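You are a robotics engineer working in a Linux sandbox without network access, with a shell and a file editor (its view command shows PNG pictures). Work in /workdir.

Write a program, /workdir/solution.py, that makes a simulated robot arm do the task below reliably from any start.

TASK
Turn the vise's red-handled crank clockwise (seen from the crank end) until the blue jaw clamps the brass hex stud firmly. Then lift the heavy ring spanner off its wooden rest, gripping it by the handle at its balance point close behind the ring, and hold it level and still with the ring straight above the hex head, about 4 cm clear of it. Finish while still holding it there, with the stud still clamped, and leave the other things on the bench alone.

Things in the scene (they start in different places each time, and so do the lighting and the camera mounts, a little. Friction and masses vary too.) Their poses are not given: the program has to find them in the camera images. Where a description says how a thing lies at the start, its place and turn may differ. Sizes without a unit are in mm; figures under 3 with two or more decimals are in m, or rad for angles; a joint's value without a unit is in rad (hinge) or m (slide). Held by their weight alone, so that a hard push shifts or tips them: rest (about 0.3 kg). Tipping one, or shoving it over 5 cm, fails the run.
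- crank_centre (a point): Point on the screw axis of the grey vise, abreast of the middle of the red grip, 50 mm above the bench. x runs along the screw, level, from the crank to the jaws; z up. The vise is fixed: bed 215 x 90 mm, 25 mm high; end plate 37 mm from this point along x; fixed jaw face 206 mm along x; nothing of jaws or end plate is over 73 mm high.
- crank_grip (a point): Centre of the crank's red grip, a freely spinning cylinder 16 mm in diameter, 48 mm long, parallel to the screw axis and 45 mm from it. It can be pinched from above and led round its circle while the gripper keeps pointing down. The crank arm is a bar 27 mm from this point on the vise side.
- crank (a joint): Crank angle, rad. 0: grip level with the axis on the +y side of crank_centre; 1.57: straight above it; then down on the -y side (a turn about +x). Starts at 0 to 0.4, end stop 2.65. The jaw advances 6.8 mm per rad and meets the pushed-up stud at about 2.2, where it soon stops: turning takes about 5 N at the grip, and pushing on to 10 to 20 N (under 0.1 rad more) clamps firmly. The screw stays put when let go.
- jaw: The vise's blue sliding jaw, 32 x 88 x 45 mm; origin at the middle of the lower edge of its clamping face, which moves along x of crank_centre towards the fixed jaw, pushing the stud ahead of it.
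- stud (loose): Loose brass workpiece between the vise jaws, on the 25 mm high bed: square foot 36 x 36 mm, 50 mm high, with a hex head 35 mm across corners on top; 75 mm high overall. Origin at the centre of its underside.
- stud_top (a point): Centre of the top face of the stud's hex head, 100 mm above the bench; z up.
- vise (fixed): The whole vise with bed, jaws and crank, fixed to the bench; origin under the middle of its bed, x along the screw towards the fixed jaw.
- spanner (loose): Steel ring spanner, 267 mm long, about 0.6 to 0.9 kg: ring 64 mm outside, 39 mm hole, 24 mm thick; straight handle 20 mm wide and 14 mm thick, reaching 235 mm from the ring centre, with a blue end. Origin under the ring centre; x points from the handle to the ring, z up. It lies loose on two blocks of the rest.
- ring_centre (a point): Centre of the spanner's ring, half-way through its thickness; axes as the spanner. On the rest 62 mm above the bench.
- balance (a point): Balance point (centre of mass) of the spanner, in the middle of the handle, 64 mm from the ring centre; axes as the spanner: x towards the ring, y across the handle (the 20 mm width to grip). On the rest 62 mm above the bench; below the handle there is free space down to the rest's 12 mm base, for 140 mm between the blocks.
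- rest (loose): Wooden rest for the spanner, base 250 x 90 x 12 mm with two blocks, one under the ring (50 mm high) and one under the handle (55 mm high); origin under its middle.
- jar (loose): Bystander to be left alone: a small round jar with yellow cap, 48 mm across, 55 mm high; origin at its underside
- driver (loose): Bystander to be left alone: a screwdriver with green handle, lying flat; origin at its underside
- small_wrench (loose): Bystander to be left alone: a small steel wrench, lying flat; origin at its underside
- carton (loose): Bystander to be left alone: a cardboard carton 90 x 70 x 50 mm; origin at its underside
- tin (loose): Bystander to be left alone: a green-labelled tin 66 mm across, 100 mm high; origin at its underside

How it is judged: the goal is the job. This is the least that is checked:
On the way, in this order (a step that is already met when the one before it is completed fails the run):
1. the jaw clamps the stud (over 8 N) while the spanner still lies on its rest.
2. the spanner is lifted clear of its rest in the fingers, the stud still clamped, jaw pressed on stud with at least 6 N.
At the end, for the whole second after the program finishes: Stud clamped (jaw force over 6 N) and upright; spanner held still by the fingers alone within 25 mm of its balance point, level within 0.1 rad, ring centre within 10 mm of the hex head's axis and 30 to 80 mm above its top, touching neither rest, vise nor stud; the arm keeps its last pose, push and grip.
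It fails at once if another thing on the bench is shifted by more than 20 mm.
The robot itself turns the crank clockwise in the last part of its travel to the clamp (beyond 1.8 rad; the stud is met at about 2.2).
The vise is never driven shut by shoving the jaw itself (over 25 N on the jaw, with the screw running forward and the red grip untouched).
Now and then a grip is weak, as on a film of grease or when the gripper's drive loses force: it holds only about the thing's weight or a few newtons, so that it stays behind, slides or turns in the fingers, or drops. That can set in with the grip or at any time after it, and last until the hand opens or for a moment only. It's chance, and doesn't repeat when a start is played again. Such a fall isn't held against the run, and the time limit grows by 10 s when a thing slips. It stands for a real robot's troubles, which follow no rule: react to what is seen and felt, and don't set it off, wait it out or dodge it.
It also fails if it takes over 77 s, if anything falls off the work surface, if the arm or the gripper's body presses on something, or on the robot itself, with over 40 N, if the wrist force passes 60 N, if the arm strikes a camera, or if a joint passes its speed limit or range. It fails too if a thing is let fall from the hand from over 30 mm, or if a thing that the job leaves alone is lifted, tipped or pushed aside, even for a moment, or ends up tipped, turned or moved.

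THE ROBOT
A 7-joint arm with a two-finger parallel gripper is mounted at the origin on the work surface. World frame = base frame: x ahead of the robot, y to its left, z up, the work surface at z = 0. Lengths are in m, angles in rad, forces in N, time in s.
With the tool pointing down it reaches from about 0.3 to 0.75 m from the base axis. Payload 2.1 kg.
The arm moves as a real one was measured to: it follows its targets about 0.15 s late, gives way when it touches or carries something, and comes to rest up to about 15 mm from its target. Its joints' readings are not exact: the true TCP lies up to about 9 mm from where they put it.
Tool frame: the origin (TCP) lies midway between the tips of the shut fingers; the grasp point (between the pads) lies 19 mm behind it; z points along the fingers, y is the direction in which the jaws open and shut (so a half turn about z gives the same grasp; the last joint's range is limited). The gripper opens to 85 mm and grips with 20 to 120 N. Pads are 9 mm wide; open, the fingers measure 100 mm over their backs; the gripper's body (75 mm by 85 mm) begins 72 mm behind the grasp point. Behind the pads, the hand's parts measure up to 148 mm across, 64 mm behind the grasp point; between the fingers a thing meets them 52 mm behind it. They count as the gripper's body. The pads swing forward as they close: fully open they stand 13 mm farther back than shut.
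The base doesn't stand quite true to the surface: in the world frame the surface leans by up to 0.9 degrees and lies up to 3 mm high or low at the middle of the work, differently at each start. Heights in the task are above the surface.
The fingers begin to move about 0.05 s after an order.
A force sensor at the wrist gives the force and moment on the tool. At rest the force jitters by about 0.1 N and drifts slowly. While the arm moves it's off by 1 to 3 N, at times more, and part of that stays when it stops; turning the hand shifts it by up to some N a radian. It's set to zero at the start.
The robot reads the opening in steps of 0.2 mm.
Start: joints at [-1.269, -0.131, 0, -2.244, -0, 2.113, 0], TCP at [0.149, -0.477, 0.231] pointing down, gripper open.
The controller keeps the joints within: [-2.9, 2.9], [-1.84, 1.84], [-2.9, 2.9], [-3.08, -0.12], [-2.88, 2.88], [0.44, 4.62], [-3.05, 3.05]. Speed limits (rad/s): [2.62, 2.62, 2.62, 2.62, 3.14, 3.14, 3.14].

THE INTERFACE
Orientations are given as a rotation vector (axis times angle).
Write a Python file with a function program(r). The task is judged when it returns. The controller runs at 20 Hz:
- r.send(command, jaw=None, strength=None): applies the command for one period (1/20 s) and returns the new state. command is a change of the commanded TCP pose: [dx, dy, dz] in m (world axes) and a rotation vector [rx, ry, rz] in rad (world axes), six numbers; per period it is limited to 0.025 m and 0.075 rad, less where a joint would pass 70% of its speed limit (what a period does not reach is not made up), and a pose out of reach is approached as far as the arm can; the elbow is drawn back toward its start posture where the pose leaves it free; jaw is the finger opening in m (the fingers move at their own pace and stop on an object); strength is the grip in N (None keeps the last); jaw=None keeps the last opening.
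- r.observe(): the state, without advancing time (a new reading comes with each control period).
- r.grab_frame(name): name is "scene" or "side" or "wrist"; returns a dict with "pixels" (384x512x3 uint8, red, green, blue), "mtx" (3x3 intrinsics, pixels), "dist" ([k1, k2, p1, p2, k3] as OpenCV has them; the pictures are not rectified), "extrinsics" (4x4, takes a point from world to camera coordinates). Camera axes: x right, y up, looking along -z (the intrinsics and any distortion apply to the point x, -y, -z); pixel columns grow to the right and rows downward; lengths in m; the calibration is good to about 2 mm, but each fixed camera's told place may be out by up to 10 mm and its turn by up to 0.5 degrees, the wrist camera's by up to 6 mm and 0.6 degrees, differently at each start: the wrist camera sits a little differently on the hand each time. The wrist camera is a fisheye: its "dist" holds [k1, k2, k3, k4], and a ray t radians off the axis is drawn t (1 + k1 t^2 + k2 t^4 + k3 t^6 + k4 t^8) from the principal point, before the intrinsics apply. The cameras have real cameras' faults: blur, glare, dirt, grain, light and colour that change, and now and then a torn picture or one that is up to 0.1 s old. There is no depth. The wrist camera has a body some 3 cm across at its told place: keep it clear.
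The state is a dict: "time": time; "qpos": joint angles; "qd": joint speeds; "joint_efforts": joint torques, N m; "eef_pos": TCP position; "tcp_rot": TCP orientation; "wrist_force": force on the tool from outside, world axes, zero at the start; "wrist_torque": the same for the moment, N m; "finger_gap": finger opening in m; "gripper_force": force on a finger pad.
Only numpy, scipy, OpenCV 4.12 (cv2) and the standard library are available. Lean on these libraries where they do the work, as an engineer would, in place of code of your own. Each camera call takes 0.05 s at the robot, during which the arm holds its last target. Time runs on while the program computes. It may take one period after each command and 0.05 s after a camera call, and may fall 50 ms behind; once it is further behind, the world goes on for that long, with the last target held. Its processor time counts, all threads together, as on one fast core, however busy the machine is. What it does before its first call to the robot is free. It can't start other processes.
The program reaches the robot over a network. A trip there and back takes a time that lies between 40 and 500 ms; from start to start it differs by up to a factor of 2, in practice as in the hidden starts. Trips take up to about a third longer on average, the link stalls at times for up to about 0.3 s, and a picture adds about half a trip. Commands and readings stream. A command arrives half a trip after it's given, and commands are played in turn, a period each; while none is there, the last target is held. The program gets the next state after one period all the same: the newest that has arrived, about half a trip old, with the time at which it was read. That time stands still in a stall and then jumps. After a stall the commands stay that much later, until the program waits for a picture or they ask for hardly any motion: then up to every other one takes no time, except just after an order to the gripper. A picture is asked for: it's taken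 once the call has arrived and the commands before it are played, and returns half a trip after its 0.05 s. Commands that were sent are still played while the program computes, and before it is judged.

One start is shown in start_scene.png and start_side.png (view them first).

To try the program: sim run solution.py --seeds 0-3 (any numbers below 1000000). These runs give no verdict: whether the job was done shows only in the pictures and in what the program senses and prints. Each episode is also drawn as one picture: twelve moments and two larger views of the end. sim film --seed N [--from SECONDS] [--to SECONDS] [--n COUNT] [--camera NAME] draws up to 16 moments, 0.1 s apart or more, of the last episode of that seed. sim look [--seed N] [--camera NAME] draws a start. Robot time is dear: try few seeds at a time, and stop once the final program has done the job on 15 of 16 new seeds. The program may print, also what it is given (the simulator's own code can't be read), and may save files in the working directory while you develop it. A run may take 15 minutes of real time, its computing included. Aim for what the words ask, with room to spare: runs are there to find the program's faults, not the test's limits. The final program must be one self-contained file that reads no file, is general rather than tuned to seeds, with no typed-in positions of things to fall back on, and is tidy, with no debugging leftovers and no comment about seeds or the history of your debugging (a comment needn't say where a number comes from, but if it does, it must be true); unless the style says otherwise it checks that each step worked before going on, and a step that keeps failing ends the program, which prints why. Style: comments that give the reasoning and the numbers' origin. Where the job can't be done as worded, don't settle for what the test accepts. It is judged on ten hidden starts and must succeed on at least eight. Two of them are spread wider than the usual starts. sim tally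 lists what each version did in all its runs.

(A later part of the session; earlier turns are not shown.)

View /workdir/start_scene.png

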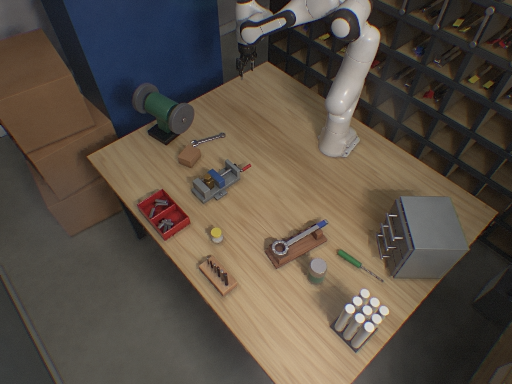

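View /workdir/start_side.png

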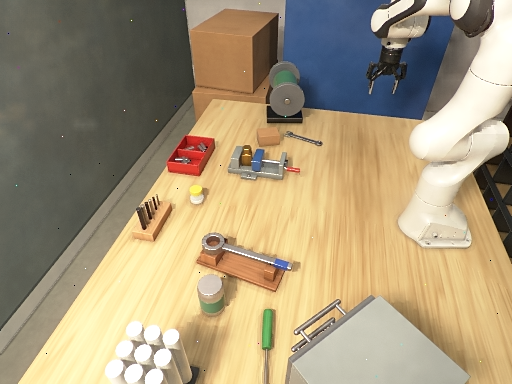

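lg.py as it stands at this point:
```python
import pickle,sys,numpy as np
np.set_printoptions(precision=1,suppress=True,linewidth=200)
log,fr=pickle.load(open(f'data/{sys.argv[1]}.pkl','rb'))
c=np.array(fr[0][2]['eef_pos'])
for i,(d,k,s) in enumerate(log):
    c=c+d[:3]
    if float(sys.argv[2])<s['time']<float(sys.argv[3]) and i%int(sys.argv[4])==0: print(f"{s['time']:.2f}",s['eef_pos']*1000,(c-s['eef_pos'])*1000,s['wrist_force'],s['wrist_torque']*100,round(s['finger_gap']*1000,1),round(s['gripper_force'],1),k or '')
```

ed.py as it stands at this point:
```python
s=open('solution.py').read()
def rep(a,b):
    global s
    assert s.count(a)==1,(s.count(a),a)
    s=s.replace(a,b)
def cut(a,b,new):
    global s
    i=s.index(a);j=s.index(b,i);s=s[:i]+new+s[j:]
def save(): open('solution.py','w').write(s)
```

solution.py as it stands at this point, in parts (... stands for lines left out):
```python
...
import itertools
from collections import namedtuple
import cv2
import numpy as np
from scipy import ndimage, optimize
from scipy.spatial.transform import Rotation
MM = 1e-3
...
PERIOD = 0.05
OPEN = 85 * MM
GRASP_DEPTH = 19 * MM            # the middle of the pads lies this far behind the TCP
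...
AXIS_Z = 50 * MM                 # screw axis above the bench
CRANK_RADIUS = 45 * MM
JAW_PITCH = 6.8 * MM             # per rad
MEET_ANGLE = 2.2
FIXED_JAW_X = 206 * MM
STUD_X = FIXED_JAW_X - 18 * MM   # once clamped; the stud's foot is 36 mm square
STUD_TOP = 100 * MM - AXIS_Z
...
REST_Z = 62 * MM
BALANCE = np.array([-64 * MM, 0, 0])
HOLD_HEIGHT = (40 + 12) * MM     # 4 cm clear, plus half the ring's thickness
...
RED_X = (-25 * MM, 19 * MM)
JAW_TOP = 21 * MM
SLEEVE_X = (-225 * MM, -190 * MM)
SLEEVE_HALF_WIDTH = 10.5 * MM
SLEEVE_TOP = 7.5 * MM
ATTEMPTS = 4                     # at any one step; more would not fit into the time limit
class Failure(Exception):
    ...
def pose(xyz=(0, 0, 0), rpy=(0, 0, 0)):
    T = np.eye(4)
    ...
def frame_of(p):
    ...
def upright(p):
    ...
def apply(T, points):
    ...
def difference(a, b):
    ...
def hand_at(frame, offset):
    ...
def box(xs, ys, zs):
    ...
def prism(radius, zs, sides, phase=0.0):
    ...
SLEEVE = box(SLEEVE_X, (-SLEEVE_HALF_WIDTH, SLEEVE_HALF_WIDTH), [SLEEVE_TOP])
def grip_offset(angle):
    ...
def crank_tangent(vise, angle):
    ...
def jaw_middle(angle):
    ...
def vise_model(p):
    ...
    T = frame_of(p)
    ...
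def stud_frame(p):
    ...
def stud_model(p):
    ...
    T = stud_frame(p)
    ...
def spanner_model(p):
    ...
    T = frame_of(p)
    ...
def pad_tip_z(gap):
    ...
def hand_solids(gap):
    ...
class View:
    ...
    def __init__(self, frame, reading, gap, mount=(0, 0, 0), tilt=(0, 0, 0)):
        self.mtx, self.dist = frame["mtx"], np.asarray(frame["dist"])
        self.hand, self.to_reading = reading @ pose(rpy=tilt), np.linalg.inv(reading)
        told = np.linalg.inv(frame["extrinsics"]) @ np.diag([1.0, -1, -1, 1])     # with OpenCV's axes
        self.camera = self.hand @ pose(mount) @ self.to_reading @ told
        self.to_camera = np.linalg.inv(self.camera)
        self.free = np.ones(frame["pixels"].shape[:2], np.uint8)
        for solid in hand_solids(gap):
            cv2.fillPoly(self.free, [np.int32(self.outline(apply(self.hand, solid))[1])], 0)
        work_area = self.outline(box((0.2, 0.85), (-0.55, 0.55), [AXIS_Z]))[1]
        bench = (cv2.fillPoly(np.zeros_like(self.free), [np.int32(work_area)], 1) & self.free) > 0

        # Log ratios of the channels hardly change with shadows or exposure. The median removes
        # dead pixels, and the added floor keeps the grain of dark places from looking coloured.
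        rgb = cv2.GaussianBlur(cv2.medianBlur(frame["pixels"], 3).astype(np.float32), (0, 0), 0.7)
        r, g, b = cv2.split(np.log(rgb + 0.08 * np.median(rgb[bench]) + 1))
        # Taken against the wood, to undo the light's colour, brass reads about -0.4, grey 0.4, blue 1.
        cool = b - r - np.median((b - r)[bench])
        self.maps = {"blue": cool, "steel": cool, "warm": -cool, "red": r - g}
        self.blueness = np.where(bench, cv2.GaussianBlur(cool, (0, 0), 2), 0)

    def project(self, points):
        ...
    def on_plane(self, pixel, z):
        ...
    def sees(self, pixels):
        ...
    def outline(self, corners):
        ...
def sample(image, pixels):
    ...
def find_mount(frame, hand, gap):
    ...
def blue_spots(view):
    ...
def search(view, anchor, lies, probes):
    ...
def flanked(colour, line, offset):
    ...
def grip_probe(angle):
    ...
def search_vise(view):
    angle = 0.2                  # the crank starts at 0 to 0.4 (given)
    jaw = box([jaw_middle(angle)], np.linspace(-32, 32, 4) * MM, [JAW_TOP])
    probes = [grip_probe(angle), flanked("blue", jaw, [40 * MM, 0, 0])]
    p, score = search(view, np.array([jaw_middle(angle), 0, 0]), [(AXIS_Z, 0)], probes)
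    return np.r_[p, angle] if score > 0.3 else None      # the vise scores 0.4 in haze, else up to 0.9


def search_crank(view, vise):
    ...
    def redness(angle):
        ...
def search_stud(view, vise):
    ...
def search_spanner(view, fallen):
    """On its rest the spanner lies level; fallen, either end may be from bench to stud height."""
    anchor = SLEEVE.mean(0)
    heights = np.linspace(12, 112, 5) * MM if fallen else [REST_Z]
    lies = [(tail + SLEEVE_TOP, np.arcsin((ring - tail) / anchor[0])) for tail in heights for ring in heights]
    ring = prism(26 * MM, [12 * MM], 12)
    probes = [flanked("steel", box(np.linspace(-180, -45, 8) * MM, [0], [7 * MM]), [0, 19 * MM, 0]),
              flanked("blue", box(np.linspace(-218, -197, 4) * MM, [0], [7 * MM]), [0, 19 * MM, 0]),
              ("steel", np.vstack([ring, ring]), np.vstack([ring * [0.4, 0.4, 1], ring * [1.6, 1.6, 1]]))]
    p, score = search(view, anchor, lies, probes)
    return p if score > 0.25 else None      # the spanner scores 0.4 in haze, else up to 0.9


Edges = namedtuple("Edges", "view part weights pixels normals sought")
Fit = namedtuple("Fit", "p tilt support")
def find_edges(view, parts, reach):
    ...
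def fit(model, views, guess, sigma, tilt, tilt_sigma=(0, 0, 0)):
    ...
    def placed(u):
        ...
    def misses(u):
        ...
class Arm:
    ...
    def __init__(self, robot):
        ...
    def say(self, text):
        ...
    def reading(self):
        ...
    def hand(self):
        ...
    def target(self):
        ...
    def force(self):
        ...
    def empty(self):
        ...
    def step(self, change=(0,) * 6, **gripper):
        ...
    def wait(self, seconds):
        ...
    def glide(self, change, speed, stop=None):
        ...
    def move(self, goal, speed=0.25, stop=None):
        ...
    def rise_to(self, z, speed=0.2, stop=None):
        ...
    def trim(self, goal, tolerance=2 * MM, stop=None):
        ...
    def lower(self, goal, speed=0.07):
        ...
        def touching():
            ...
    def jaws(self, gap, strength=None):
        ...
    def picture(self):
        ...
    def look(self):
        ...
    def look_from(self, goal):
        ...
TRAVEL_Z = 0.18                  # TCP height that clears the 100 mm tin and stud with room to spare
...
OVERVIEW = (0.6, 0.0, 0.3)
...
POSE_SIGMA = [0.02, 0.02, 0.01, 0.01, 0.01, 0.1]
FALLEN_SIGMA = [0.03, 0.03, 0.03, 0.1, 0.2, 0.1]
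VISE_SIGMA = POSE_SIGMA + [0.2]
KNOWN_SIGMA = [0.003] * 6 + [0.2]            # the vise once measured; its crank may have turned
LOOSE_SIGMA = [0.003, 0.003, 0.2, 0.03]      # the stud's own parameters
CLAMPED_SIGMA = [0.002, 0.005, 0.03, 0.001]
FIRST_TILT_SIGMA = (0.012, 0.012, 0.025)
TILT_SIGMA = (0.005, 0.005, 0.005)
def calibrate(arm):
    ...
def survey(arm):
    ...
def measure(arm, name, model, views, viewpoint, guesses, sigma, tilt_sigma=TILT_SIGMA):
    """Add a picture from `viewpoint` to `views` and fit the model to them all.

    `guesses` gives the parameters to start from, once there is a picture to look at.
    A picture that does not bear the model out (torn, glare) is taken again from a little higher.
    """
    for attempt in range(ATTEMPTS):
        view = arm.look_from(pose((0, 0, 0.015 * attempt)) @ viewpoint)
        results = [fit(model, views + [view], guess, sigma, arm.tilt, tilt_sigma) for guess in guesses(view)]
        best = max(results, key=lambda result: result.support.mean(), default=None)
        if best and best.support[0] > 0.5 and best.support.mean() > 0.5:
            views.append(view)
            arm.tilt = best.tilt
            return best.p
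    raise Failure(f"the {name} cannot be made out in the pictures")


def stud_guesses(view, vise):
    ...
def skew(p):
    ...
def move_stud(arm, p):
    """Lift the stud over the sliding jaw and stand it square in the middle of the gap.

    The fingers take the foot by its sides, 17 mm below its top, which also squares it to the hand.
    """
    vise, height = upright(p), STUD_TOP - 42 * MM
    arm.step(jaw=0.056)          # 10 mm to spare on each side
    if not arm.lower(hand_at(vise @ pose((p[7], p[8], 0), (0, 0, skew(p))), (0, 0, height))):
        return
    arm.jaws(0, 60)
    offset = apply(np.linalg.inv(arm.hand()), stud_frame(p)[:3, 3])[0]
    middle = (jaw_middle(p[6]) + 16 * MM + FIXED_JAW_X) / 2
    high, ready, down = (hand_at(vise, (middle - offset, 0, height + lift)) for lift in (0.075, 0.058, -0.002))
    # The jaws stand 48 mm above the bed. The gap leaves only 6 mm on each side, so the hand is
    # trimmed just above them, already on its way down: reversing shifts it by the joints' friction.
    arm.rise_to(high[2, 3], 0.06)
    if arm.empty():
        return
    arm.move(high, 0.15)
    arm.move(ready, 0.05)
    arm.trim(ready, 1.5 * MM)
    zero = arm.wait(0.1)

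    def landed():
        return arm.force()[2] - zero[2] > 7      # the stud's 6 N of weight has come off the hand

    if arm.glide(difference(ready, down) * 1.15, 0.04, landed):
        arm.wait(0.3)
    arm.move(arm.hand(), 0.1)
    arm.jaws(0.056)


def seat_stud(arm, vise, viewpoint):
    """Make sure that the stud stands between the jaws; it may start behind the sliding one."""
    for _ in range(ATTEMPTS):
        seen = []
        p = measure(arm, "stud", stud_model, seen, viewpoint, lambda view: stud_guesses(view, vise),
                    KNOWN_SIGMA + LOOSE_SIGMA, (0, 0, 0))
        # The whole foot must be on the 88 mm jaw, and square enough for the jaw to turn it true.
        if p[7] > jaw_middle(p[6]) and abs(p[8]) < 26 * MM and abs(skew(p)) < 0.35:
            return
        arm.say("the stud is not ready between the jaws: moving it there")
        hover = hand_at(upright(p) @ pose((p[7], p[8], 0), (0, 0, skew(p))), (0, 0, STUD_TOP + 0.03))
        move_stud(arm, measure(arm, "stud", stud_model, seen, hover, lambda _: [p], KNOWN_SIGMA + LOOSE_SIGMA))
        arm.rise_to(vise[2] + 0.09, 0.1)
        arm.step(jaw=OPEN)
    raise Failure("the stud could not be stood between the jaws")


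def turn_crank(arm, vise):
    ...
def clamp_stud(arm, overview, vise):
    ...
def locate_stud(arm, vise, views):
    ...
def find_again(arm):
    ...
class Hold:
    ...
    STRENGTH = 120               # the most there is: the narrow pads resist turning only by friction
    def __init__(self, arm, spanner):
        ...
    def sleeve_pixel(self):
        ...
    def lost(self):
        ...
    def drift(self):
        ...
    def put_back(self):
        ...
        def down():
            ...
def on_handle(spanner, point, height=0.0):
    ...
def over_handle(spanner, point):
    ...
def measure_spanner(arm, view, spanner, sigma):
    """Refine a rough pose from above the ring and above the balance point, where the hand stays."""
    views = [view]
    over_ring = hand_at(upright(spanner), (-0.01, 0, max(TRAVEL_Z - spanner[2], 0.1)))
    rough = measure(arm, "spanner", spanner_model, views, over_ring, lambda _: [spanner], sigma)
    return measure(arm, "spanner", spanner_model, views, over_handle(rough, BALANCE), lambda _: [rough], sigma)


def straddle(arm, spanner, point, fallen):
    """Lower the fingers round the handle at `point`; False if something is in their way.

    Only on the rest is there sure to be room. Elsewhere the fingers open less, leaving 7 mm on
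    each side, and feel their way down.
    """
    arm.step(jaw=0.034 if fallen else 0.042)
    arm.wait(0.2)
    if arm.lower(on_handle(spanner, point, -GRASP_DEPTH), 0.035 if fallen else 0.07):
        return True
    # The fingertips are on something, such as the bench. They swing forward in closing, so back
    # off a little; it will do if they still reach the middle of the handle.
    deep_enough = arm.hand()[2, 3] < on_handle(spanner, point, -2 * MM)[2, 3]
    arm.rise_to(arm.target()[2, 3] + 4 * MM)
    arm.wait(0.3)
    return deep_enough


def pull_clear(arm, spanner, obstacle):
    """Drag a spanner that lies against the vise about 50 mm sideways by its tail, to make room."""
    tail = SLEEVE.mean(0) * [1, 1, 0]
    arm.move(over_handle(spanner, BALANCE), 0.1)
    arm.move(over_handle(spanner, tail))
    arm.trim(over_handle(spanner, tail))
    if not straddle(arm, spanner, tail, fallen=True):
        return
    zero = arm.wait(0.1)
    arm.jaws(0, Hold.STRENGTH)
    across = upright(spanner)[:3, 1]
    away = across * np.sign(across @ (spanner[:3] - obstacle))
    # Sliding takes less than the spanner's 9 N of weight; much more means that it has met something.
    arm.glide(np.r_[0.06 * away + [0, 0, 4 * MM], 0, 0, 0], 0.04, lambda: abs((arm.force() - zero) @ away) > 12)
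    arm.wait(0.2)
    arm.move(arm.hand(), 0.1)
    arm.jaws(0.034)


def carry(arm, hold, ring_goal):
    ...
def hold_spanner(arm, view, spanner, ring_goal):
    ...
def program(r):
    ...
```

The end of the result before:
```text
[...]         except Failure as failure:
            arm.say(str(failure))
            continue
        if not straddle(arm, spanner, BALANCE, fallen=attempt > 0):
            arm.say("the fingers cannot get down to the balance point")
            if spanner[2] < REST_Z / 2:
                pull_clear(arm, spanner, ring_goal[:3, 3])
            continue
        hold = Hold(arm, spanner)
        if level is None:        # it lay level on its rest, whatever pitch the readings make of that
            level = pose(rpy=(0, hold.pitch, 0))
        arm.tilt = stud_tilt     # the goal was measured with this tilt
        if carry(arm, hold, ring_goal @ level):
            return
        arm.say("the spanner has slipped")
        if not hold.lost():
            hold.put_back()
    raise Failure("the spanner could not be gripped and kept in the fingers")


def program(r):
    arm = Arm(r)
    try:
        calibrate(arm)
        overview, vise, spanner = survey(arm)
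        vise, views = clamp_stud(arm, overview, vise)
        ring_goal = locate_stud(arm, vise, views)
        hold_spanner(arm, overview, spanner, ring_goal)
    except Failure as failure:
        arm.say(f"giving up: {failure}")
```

```bash
cd /workdir; python3 lg.py r31711 16.5 21 4 | cut -c1-100; python3 - <<'E'
from ed import *
rep('''        work_area = self.outline(box((0.2, 0.85), (-0.55, 0.55), [AXIS_Z]))[1]
''','''        corners = box((0.2, 0.85), (-0.55, 0.55), [AXIS_Z])[[0, 1, 3, 2]]         # round the arm's reach
        work_area = self.project(np.vstack(np.linspace(corners, np.roll(corners, -1, 0), 20, axis=1)))
''')
rep("if best and best.support[0]","if best is not None and best.support[0]")
rep("# the vise scores 0.4 in haze, else up to 0.9","# a vise in view scores 0.6 or more")
rep("# the spanner scores 0.4 in haze, else up to 0.9","# a spanner in view scores 0.5 or more")
cut("    high, ready, down = ","def seat_stud",'''    high = hand_at(vise, (middle - offset, 0, height + 0.075))
    arm.rise_to(high[2, 3], 0.06)
    if arm.empty():
        return
    arm.move(high, 0.15)
    zero = arm.wait(0.3)

    def landed():
        return arm.force()[2] - zero[2] > 7      # well above the 3 N that moving alone can give

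    for shift in (0, 4 * MM, -4 * MM):
        # The jaws stand 48 mm above the bed and the gap leaves only 6 mm on each side. So the hand
        # is trimmed just above them, already on its way down: reversing shifts it by joint friction.
        ready = hand_at(vise, (middle - offset + shift, 0, height + 0.058))
        arm.move(ready, 0.05)
        arm.trim(ready, 1.5 * MM)
        if arm.glide(np.array([0, 0, -0.069, 0, 0, 0]), 0.04, landed):       # 11 mm extra, as it sags less
            arm.wait(0.3)
        if ready[2, 3] - arm.hand()[2, 3] > 0.03:                            # in the gap, not on a jaw
            arm.move(arm.hand(), 0.1)
            arm.jaws(0.056)
            return
        arm.rise_to(high[2, 3], 0.06)
    raise Failure("the stud does not go in between the jaws")


''')
rep("# 11 mm extra, as it sags less","# 11 mm extra: the arm gives way")
rep('''    arm.wait(0.2)
    if arm.lower(on_handle''','''    arm.move(over_handle(spanner, point), 0.15)
    if fallen:
        arm.trim(over_handle(spanner, point))
    if arm.lower(on_handle''')
rep('''    arm.move(over_handle(spanner, tail))
    arm.trim(over_handle(spanner, tail))
''','')
rep("from above the ring and above the balance point, where the hand stays.","with pictures from above the ring and above the balance point.")
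save()
E
sed -n 1,45p solution.py >/dev/null; sim run solution.py --seeds 200-207 | grep -v "drawn\|printed"
```

```text
16.51 [637.2 138.7 111.6] [1.1 4.  3.9] [-0.4 -0.5 -4.8] [10.2 -2.1  0.4] 33.7 62.8 
16.71 [636.1 138.4 108.1] [3.  5.7 9.8] [-0.2  0.1 -4.5] [11.5 -3.4 -1.5] 33.7 62.8 
16.91 [637.5 139.  109.5] [ 2.3  7.1 11.8] [ 0.   0.2 -4.8] [ 8.1  3.6 -2. ] 33.7 62.8 
17.11 [640.6 141.6 112.8] [-0.7  5.8 10.8] [-0.6 -0.1 -3.7] [10.8  1.  -0.1] 33.7 62.8 
17.31 [642.2 143.9 114.8] [-3.8  3.6  9.1] [-0.4 -0.2 -4.1] [ 9.2  3.8 -0.9] 33.7 62.8 
17.51 [642.4 144.3 115.1] [-5.9  2.8  8.8] [-0.7  0.  -4.3] [ 7.9  4.3 -1.1] 33.7 62.8 
17.71 [642.  144.4 115. ] [-7.5  1.9  8.9] [-0.8  0.  -4.2] [10.3  4.9  0.7] 33.7 62.8 
17.91 [641.7 144.3 114.9] [-8.8  1.2  9.1] [-0.7  0.  -4.6] [ 9.2  3.6 -2.4] 33.7 62.8 
18.11 [641.3 144.1 114.7] [-9.9  0.6  9.2] [-0.5 -0.1 -4.3] [9.9 6.2 0.1] 33.7 62.8 
18.31 [640.4 144.  114.1] [-10.1   0.8   9.8] [-0.4 -0.2 -4.5] [ 9.7 -0.1 -0.6] 33.7 62.8 
18.51 [638.9 143.6 114.1] [-8.5  1.1  8.6] [-0.7 -0.  -4.4] [ 9.8  2.4 -1.8] 33.7 62.8 
18.71 [638.1 143.4 114.2] [-7.8  1.3  3.1] [-0.6 -0.  -3.9] [11.  -0.9 -0.8] 33.7 62.8 
18.91 [635.3 142.8 111.5] [-4.9  1.9 -3. ] [-0.4 -0.2 -3.8] [11.6 -2.2 -0.4] 33.7 62.8 
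19.11 [629.9 141.5 106.3] [ 0.4  3.2 -9.2] [-0.2  0.2 -3.7] [13.3 -0.5 -2.3] 33.7 62.8 
19.31 [630.  141.7 101.6] [  0.4   3.1 -16.8] [ 2.5  0.  -2.3] [ -4.9 -86.1   6.1] 33.7 62.8 
19.51 [630.4 142.1  85.1] [ -0.    2.7 -12. ] [ 2.5 -0.1 -3.3] [ -5.4 -82.9   6.5] 33.7 62.8 
19.71 [630.5 142.3  72.2] [-0.2  2.4 -8.7] [ 1.4 -0.9 -3.7] [ -3.2 -77.2   6.2] 33.7 62.8 
19.91 [630.6 142.5  62.9] [-0.3  2.3 -5.7] [ 2.1 -0.2 -3.3] [ -2.7 -79.6   5. ] 33.7 62.8 
20.11 [630.8 142.4  60.2] [-0.4  2.  -4.4] [ 0.5 -0.8  2.7] [ -5.2 -22.7  -0.8] 33.7 63.9 
20.31 [630.7 142.4  60.1] [0.1 0.  0.1] [ 0.4 -0.8  3.9] [ -7.  -18.2  -0.9] 33.7 64.0 {'jaw': 0.056
20.51 [630.4 142.3  59.4] [0.5 0.1 0.8] [-0.2  0.1  0.2] [ 7.6  3.1 -0.6] 45.9 0.0 
20.71 [630.4 142.2  59.4] [0.5 0.1 0.8] [-0.1  0.1  0.2] [ 8.1  1.8 -0.2] 55.9 0.0 
20.91 [630.3 142.2  59.3] [0.5 0.1 7.2] [-0.1  0.3  0.4] [ 7.7  2.  -0.4] 55.9 0.0 
seed 200: ran (48.18 s, 1.41 s of it while the program computed)
  peaks (forces smoothed over 0.04 s; joint_speed as a share of its limit): {'wrist_N': 16.36, 'joint_speed': 0.4}
     24.5 s  stud clamped: crank stalled at 2.26 rad under 17 N
     46.9 s  holding the ring over the stud, 0.9 mm from its measured axis
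seed 201: ran (43.73 s, 1.52 s of it while the program computed)
  peaks (forces smoothed over 0.04 s; joint_speed as a share of its limit): {'wrist_N': 20.11, 'joint_speed': 0.41}
     23.9 s  stud clamped: crank stalled at 2.29 rad under 20 N
     42.4 s  holding the ring over the stud, 1.6 mm from its measured axis
seed 202: ran (42.79 s, 1.45 s of it while the program computed)
  peaks (forces smoothed over 0.04 s; joint_speed as a share of its limit): {'wrist_N': 17.44, 'joint_speed': 0.46}
     24.4 s  stud clamped: crank stalled at 2.30 rad under 17 N
     41.5 s  holding the ring over the stud, 2.2 mm from its measured axis
seed 203: ran (44.49 s, 1.53 s of it while the program computed)
  peaks (forces smoothed over 0.04 s; joint_speed as a share of its limit): {'wrist_N': 17.71, 'joint_speed': 0.44}
     25.0 s  stud clamped: crank stalled at 2.27 rad under 17 N
     43.2 s  holding the ring over the stud, 2.2 mm from its measured axis
seed 204: ran (47.33 s, 1.47 s of it while the program computed)
  peaks (forces smoothed over 0.04 s; joint_speed as a share of its limit): {'wrist_N': 17.44, 'joint_speed': 0.43}
     24.0 s  stud clamped: crank stalled at 2.30 rad under 17 N
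     46.0 s  holding the ring over the stud, 0.9 mm from its measured axis
seed 205: ran (43.49 s, 1.49 s of it while the program computed)
  peaks (forces smoothed over 0.04 s; joint_speed as a share of its limit): {'wrist_N': 16.58, 'joint_speed': 0.4}
     24.3 s  stud clamped: crank stalled at 2.32 rad under 16 N
     42.2 s  holding the ring over the stud, 1.3 mm from its measured axis
seed 206: ran (40.14 s, 1.44 s of it while the program computed)
  peaks (forces smoothed over 0.04 s; joint_speed as a share of its limit): {'wrist_N': 17.66, 'joint_speed': 0.45}
     23.9 s  stud clamped: crank stalled at 2.26 rad under 17 N
     38.8 s  holding the ring over the stud, 0.8 mm from its measured axis
seed 207: ran (40.15 s, 1.5 s of it while the program computed)
  peaks (forces smoothed over 0.04 s; joint_speed as a share of its limit): {'wrist_N': 17.41, 'joint_speed': 0.46}
     24.0 s  stud clamped: crank stalled at 2.28 rad under 17 N
     38.8 s  holding the ring over the stud, 0.7 mm from its measured axis
8 run
```

```bash
cd /workdir; (sim run solution.py --seeds 208-215; sim run solution.py --seeds 78-78; sim run solution.py --seeds 87-87) | grep -v "drawn\|printed"; python3 - <<'E'
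import cv2,glob,os,numpy as np
ims=[]
for s in list(range(200,216))+[78,87]:
    f=max(glob.glob(f'pics/film_*_{s}.png'),key=os.path.getmtime);i=cv2.imread(f)[675:,600:]
    i=cv2.resize(i[90:370,170:400],None,fx=1.5,fy=1.5,interpolation=cv2.INTER_CUBIC);cv2.putText(i,str(s),(5,20),0,.7,(0,255,0),2);ims.append(i)
cv2.imwrite('m.png',np.vstack([np.hstack(ims[i:i+6]) for i in (0,6,12)]))
E
```

View /workdir/m.png

```text
seed 208: ran (62.43 s, 2.1 s of it while the program computed)
  peaks (forces smoothed over 0.04 s; joint_speed as a share of its limit): {'wrist_N': 17.35, 'joint_speed': 0.46}
     25.0 s  stud clamped: crank stalled at 2.30 rad under 17 N
     38.6 s  the spanner has slipped
     61.1 s  holding the ring over the stud, 0.5 mm from its measured axis
seed 209: ran (55.43 s, 2.08 s of it while the program computed)
  peaks (forces smoothed over 0.04 s; joint_speed as a share of its limit): {'wrist_N': 17.42, 'joint_speed': 0.47}
      7.9 s  the stud is not ready between the jaws: moving it there
     36.7 s  stud clamped: crank stalled at 2.27 rad under 17 N
     54.1 s  holding the ring over the stud, 0.6 mm from its measured axis
seed 210: ran (55.29 s, 2.11 s of it while the program computed)
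  peaks (forces smoothed over 0.04 s; joint_speed as a share of its limit): {'wrist_N': 17.93, 'joint_speed': 0.42}
      7.9 s  the stud is not ready between the jaws: moving it there
     38.5 s  stud clamped: crank stalled at 2.26 rad under 17 N
     54.0 s  holding the ring over the stud, 0.9 mm from its measured axis
seed 211: ran (45.18 s, 1.45 s of it while the program computed)
  peaks (forces smoothed over 0.04 s; joint_speed as a share of its limit): {'wrist_N': 17.49, 'joint_speed': 0.42}
     23.8 s  stud clamped: crank stalled at 2.28 rad under 17 N
     43.9 s  holding the ring over the stud, 0.7 mm from its measured axis
seed 212: ran (39.48 s, 1.58 s of it while the program computed)
  peaks (forces smoothed over 0.04 s; joint_speed as a share of its limit): {'wrist_N': 17.51, 'joint_speed': 0.41}
     22.6 s  stud clamped: crank stalled at 2.21 rad under 17 N
     38.1 s  holding the ring over the stud, 1.9 mm from its measured axis
seed 213: ran (37.61 s, 1.48 s of it while the program computed)
  peaks (forces smoothed over 0.04 s; joint_speed as a share of its limit): {'wrist_N': 17.64, 'joint_speed': 0.4}
     22.6 s  stud clamped: crank stalled at 2.25 rad under 17 N
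     36.3 s  holding the ring over the stud, 0.4 mm from its measured axis
seed 214: ran (47.47 s, 1.59 s of it while the program computed)
  peaks (forces smoothed over 0.04 s; joint_speed as a share of its limit): {'wrist_N': 18.46, 'joint_speed': 0.41}
     24.9 s  stud clamped: crank stalled at 2.28 rad under 18 N
     46.1 s  holding the ring over the stud, 1.1 mm from its measured axis
seed 215: ran (14.67 s, 0.42 s of it while the program computed)
  peaks (forces smoothed over 0.04 s; joint_speed as a share of its limit): {'wrist_N': 1.38, 'joint_speed': 0.24}
     13.3 s  giving up: the vise cannot be made out in the pictures
8 run
seed 78: ran (57.04 s, 2.08 s of it while the program computed)
  peaks (forces smoothed over 0.04 s; joint_speed as a share of its limit): {'wrist_N': 17.21, 'joint_speed': 0.39}
      8.0 s  the stud is not ready between the jaws: moving it there
     35.6 s  stud clamped: crank stalled at 2.27 rad under 17 N
     55.7 s  holding the ring over the stud, 2.7 mm from its measured axis
1 run
seed 87: ran (56.1 s, 2.01 s of it while the program computed)
  peaks (forces smoothed over 0.04 s; joint_speed as a share of its limit): {'wrist_N': 17.95, 'joint_speed': 0.44}
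      7.8 s  the stud is not ready between the jaws: moving it there
     35.5 s  stud clamped: crank stalled at 2.25 rad under 17 N
     54.8 s  holding the ring over the stud, 1.4 mm from its measured axis
1 run
```

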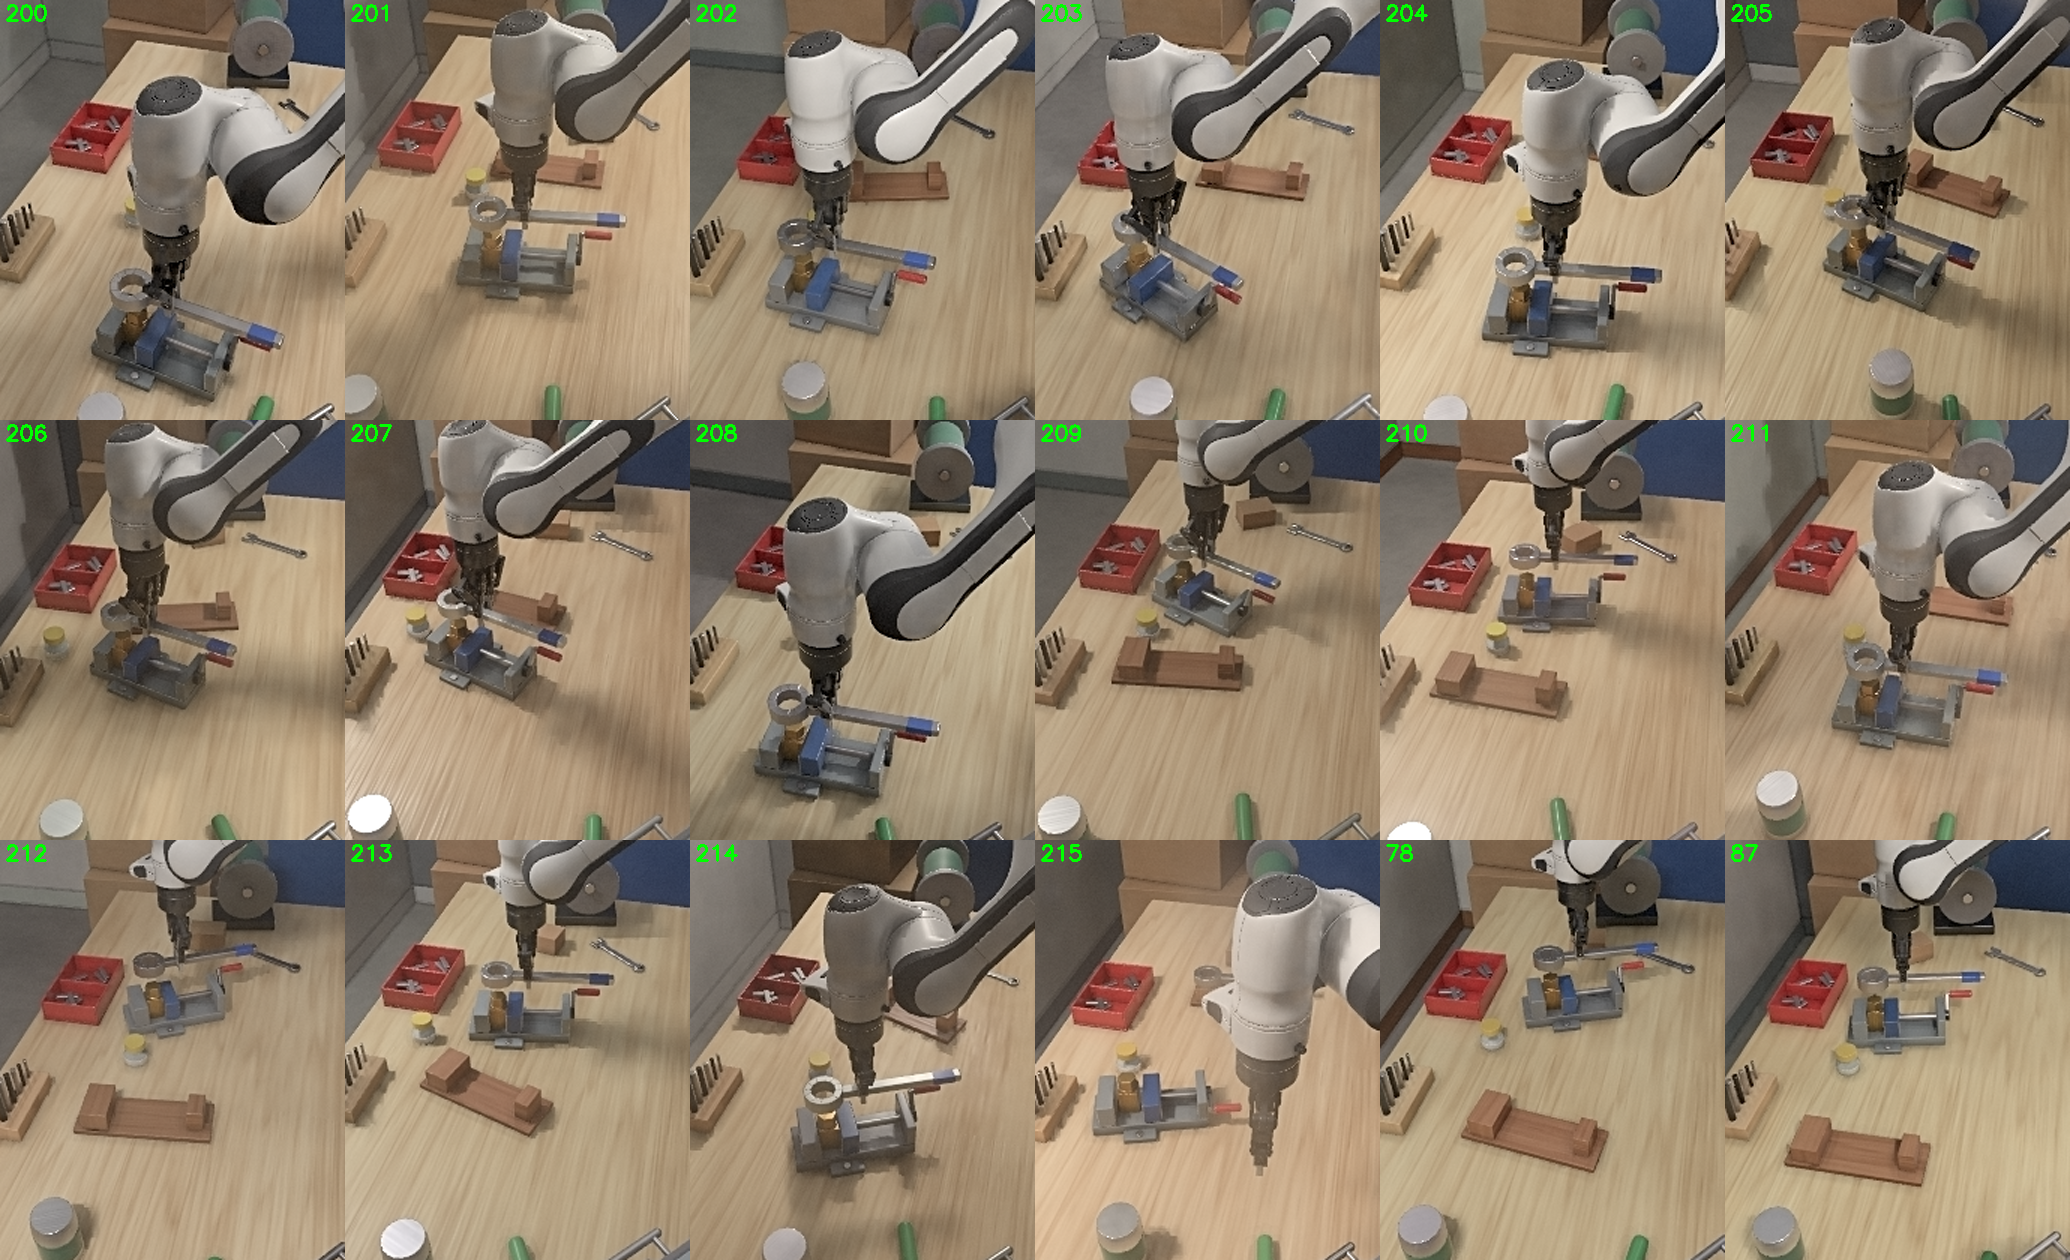

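```bash
cd /workdir; sim film --seed 215 --from 3.5 --to 9 --n 4 --camera wrist; sim film --seed 208 --from 36 --to 52 --n 12 --camera scene; sim tally solution.py | tail -25; grep -n "DEV\|seed\|print(" solution.py; ls -t pics | head -2
```

```text
picture: /workdir/pics/part_1_215.png
picture: /workdir/pics/part_2_208.png
versions 1-8: 23 runs
version 9, dev37.py: 1 runs, on seeds 37; peak wrist force 24 N, highest fall 110 mm, largest shift of a thing to be left alone 0 mm
version 10, dev.py: 6 runs, on seeds 118,122,142-143,147,150; peak wrist force 19 N, highest fall 0 mm, largest shift of a thing to be left alone 0 mm
version 11, dev41.py: 1 runs, on seeds 41; peak wrist force 18 N, highest fall 0 mm, largest shift of a thing to be left alone 0 mm
version 12, dev61.py: 1 runs, on seeds 61; peak wrist force 18 N, highest fall 42 mm, largest shift of a thing to be left alone 0 mm
version 13, dev46.py: 1 runs, on seeds 46; peak wrist force 17 N, highest fall 17 mm, largest shift of a thing to be left alone 0 mm
version 14, dev.py: 1 runs, on seeds 47; peak wrist force 17 N, highest fall 0 mm, largest shift of a thing to be left alone 0 mm
version 15, dev46.py: 1 runs, on seeds 46; peak wrist force 26 N, highest fall 42 mm, largest shift of a thing to be left alone 0 mm
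version 16, dev50.py: 1 runs, on seeds 50; peak wrist force 26 N, highest fall 56 mm, largest shift of a thing to be left alone 0 mm
version 17, dev46.py: 1 runs, on seeds 46; peak wrist force 17 N, highest fall 22 mm, largest shift of a thing to be left alone 0 mm
version 18, dev50.py: 1 runs, on seeds 50; peak wrist force 18 N, highest fall 57 mm, largest shift of a thing to be left alone 0 mm
version 19, dev.py: 1 runs, on seeds 50; peak wrist force 18 N, highest fall 67 mm, largest shift of a thing to be left alone 0 mm
version 20, solution.py as it stands: 18 runs, on seeds 78,87,200-215; peak wrist force 20 N, highest fall 0 mm, largest shift of a thing to be left alone 0 mm
439:        print(f"{self.state['time']:5.1f} s  {text}")
part_2_208.png
part_1_215.png
```

View /workdir/pics/part_1_215.png

View /workdir/pics/part_2_208.png

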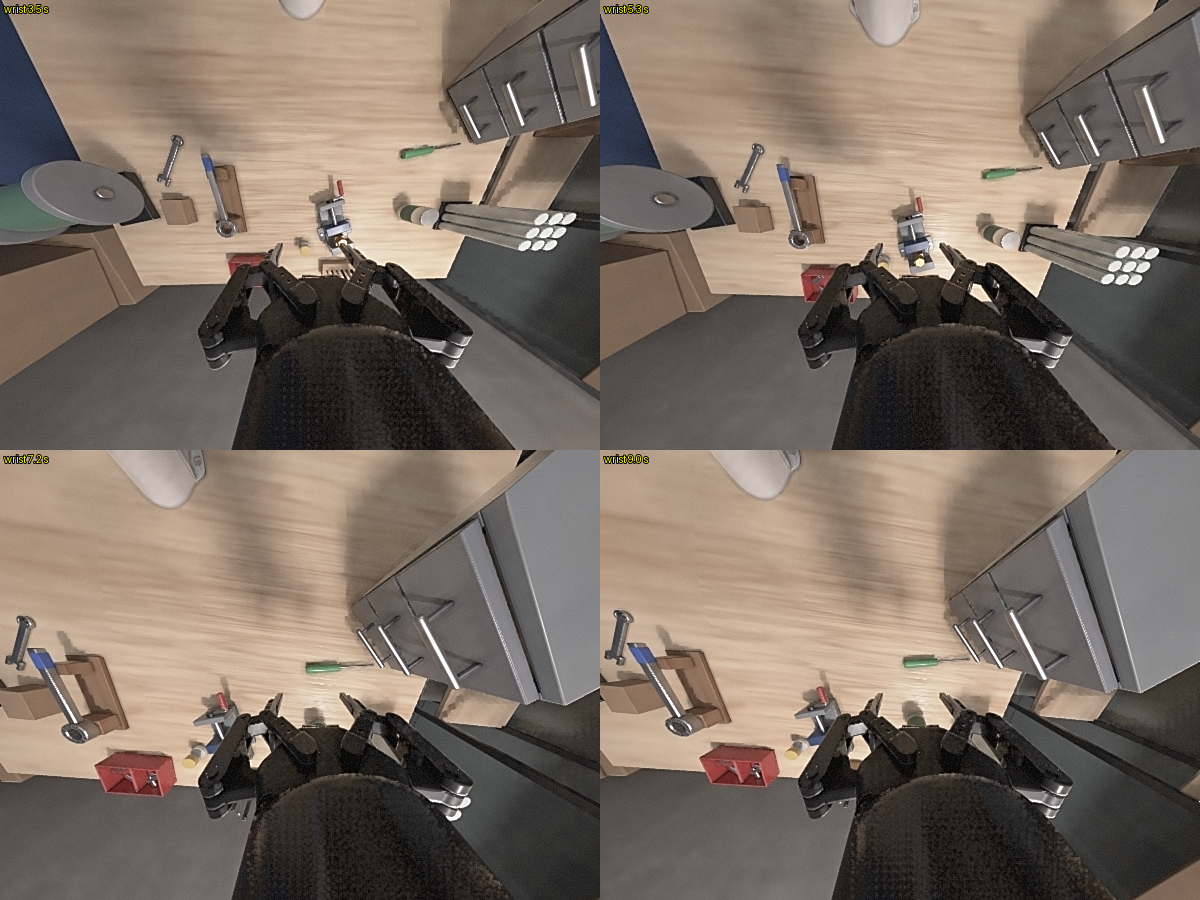

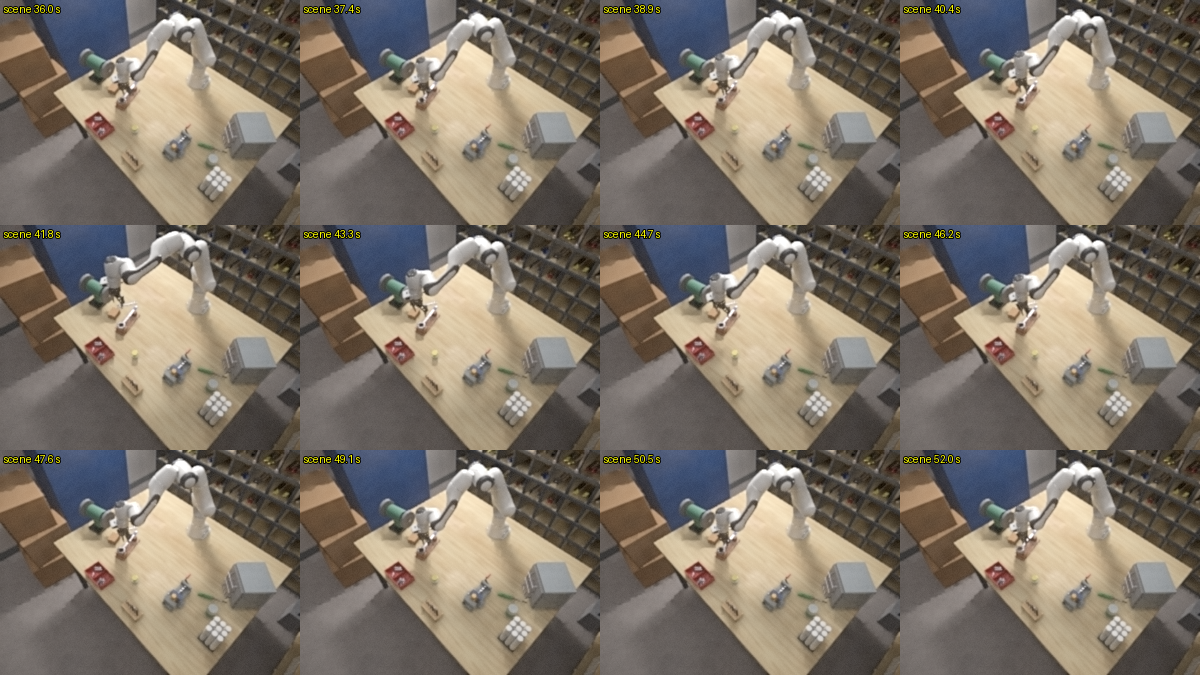

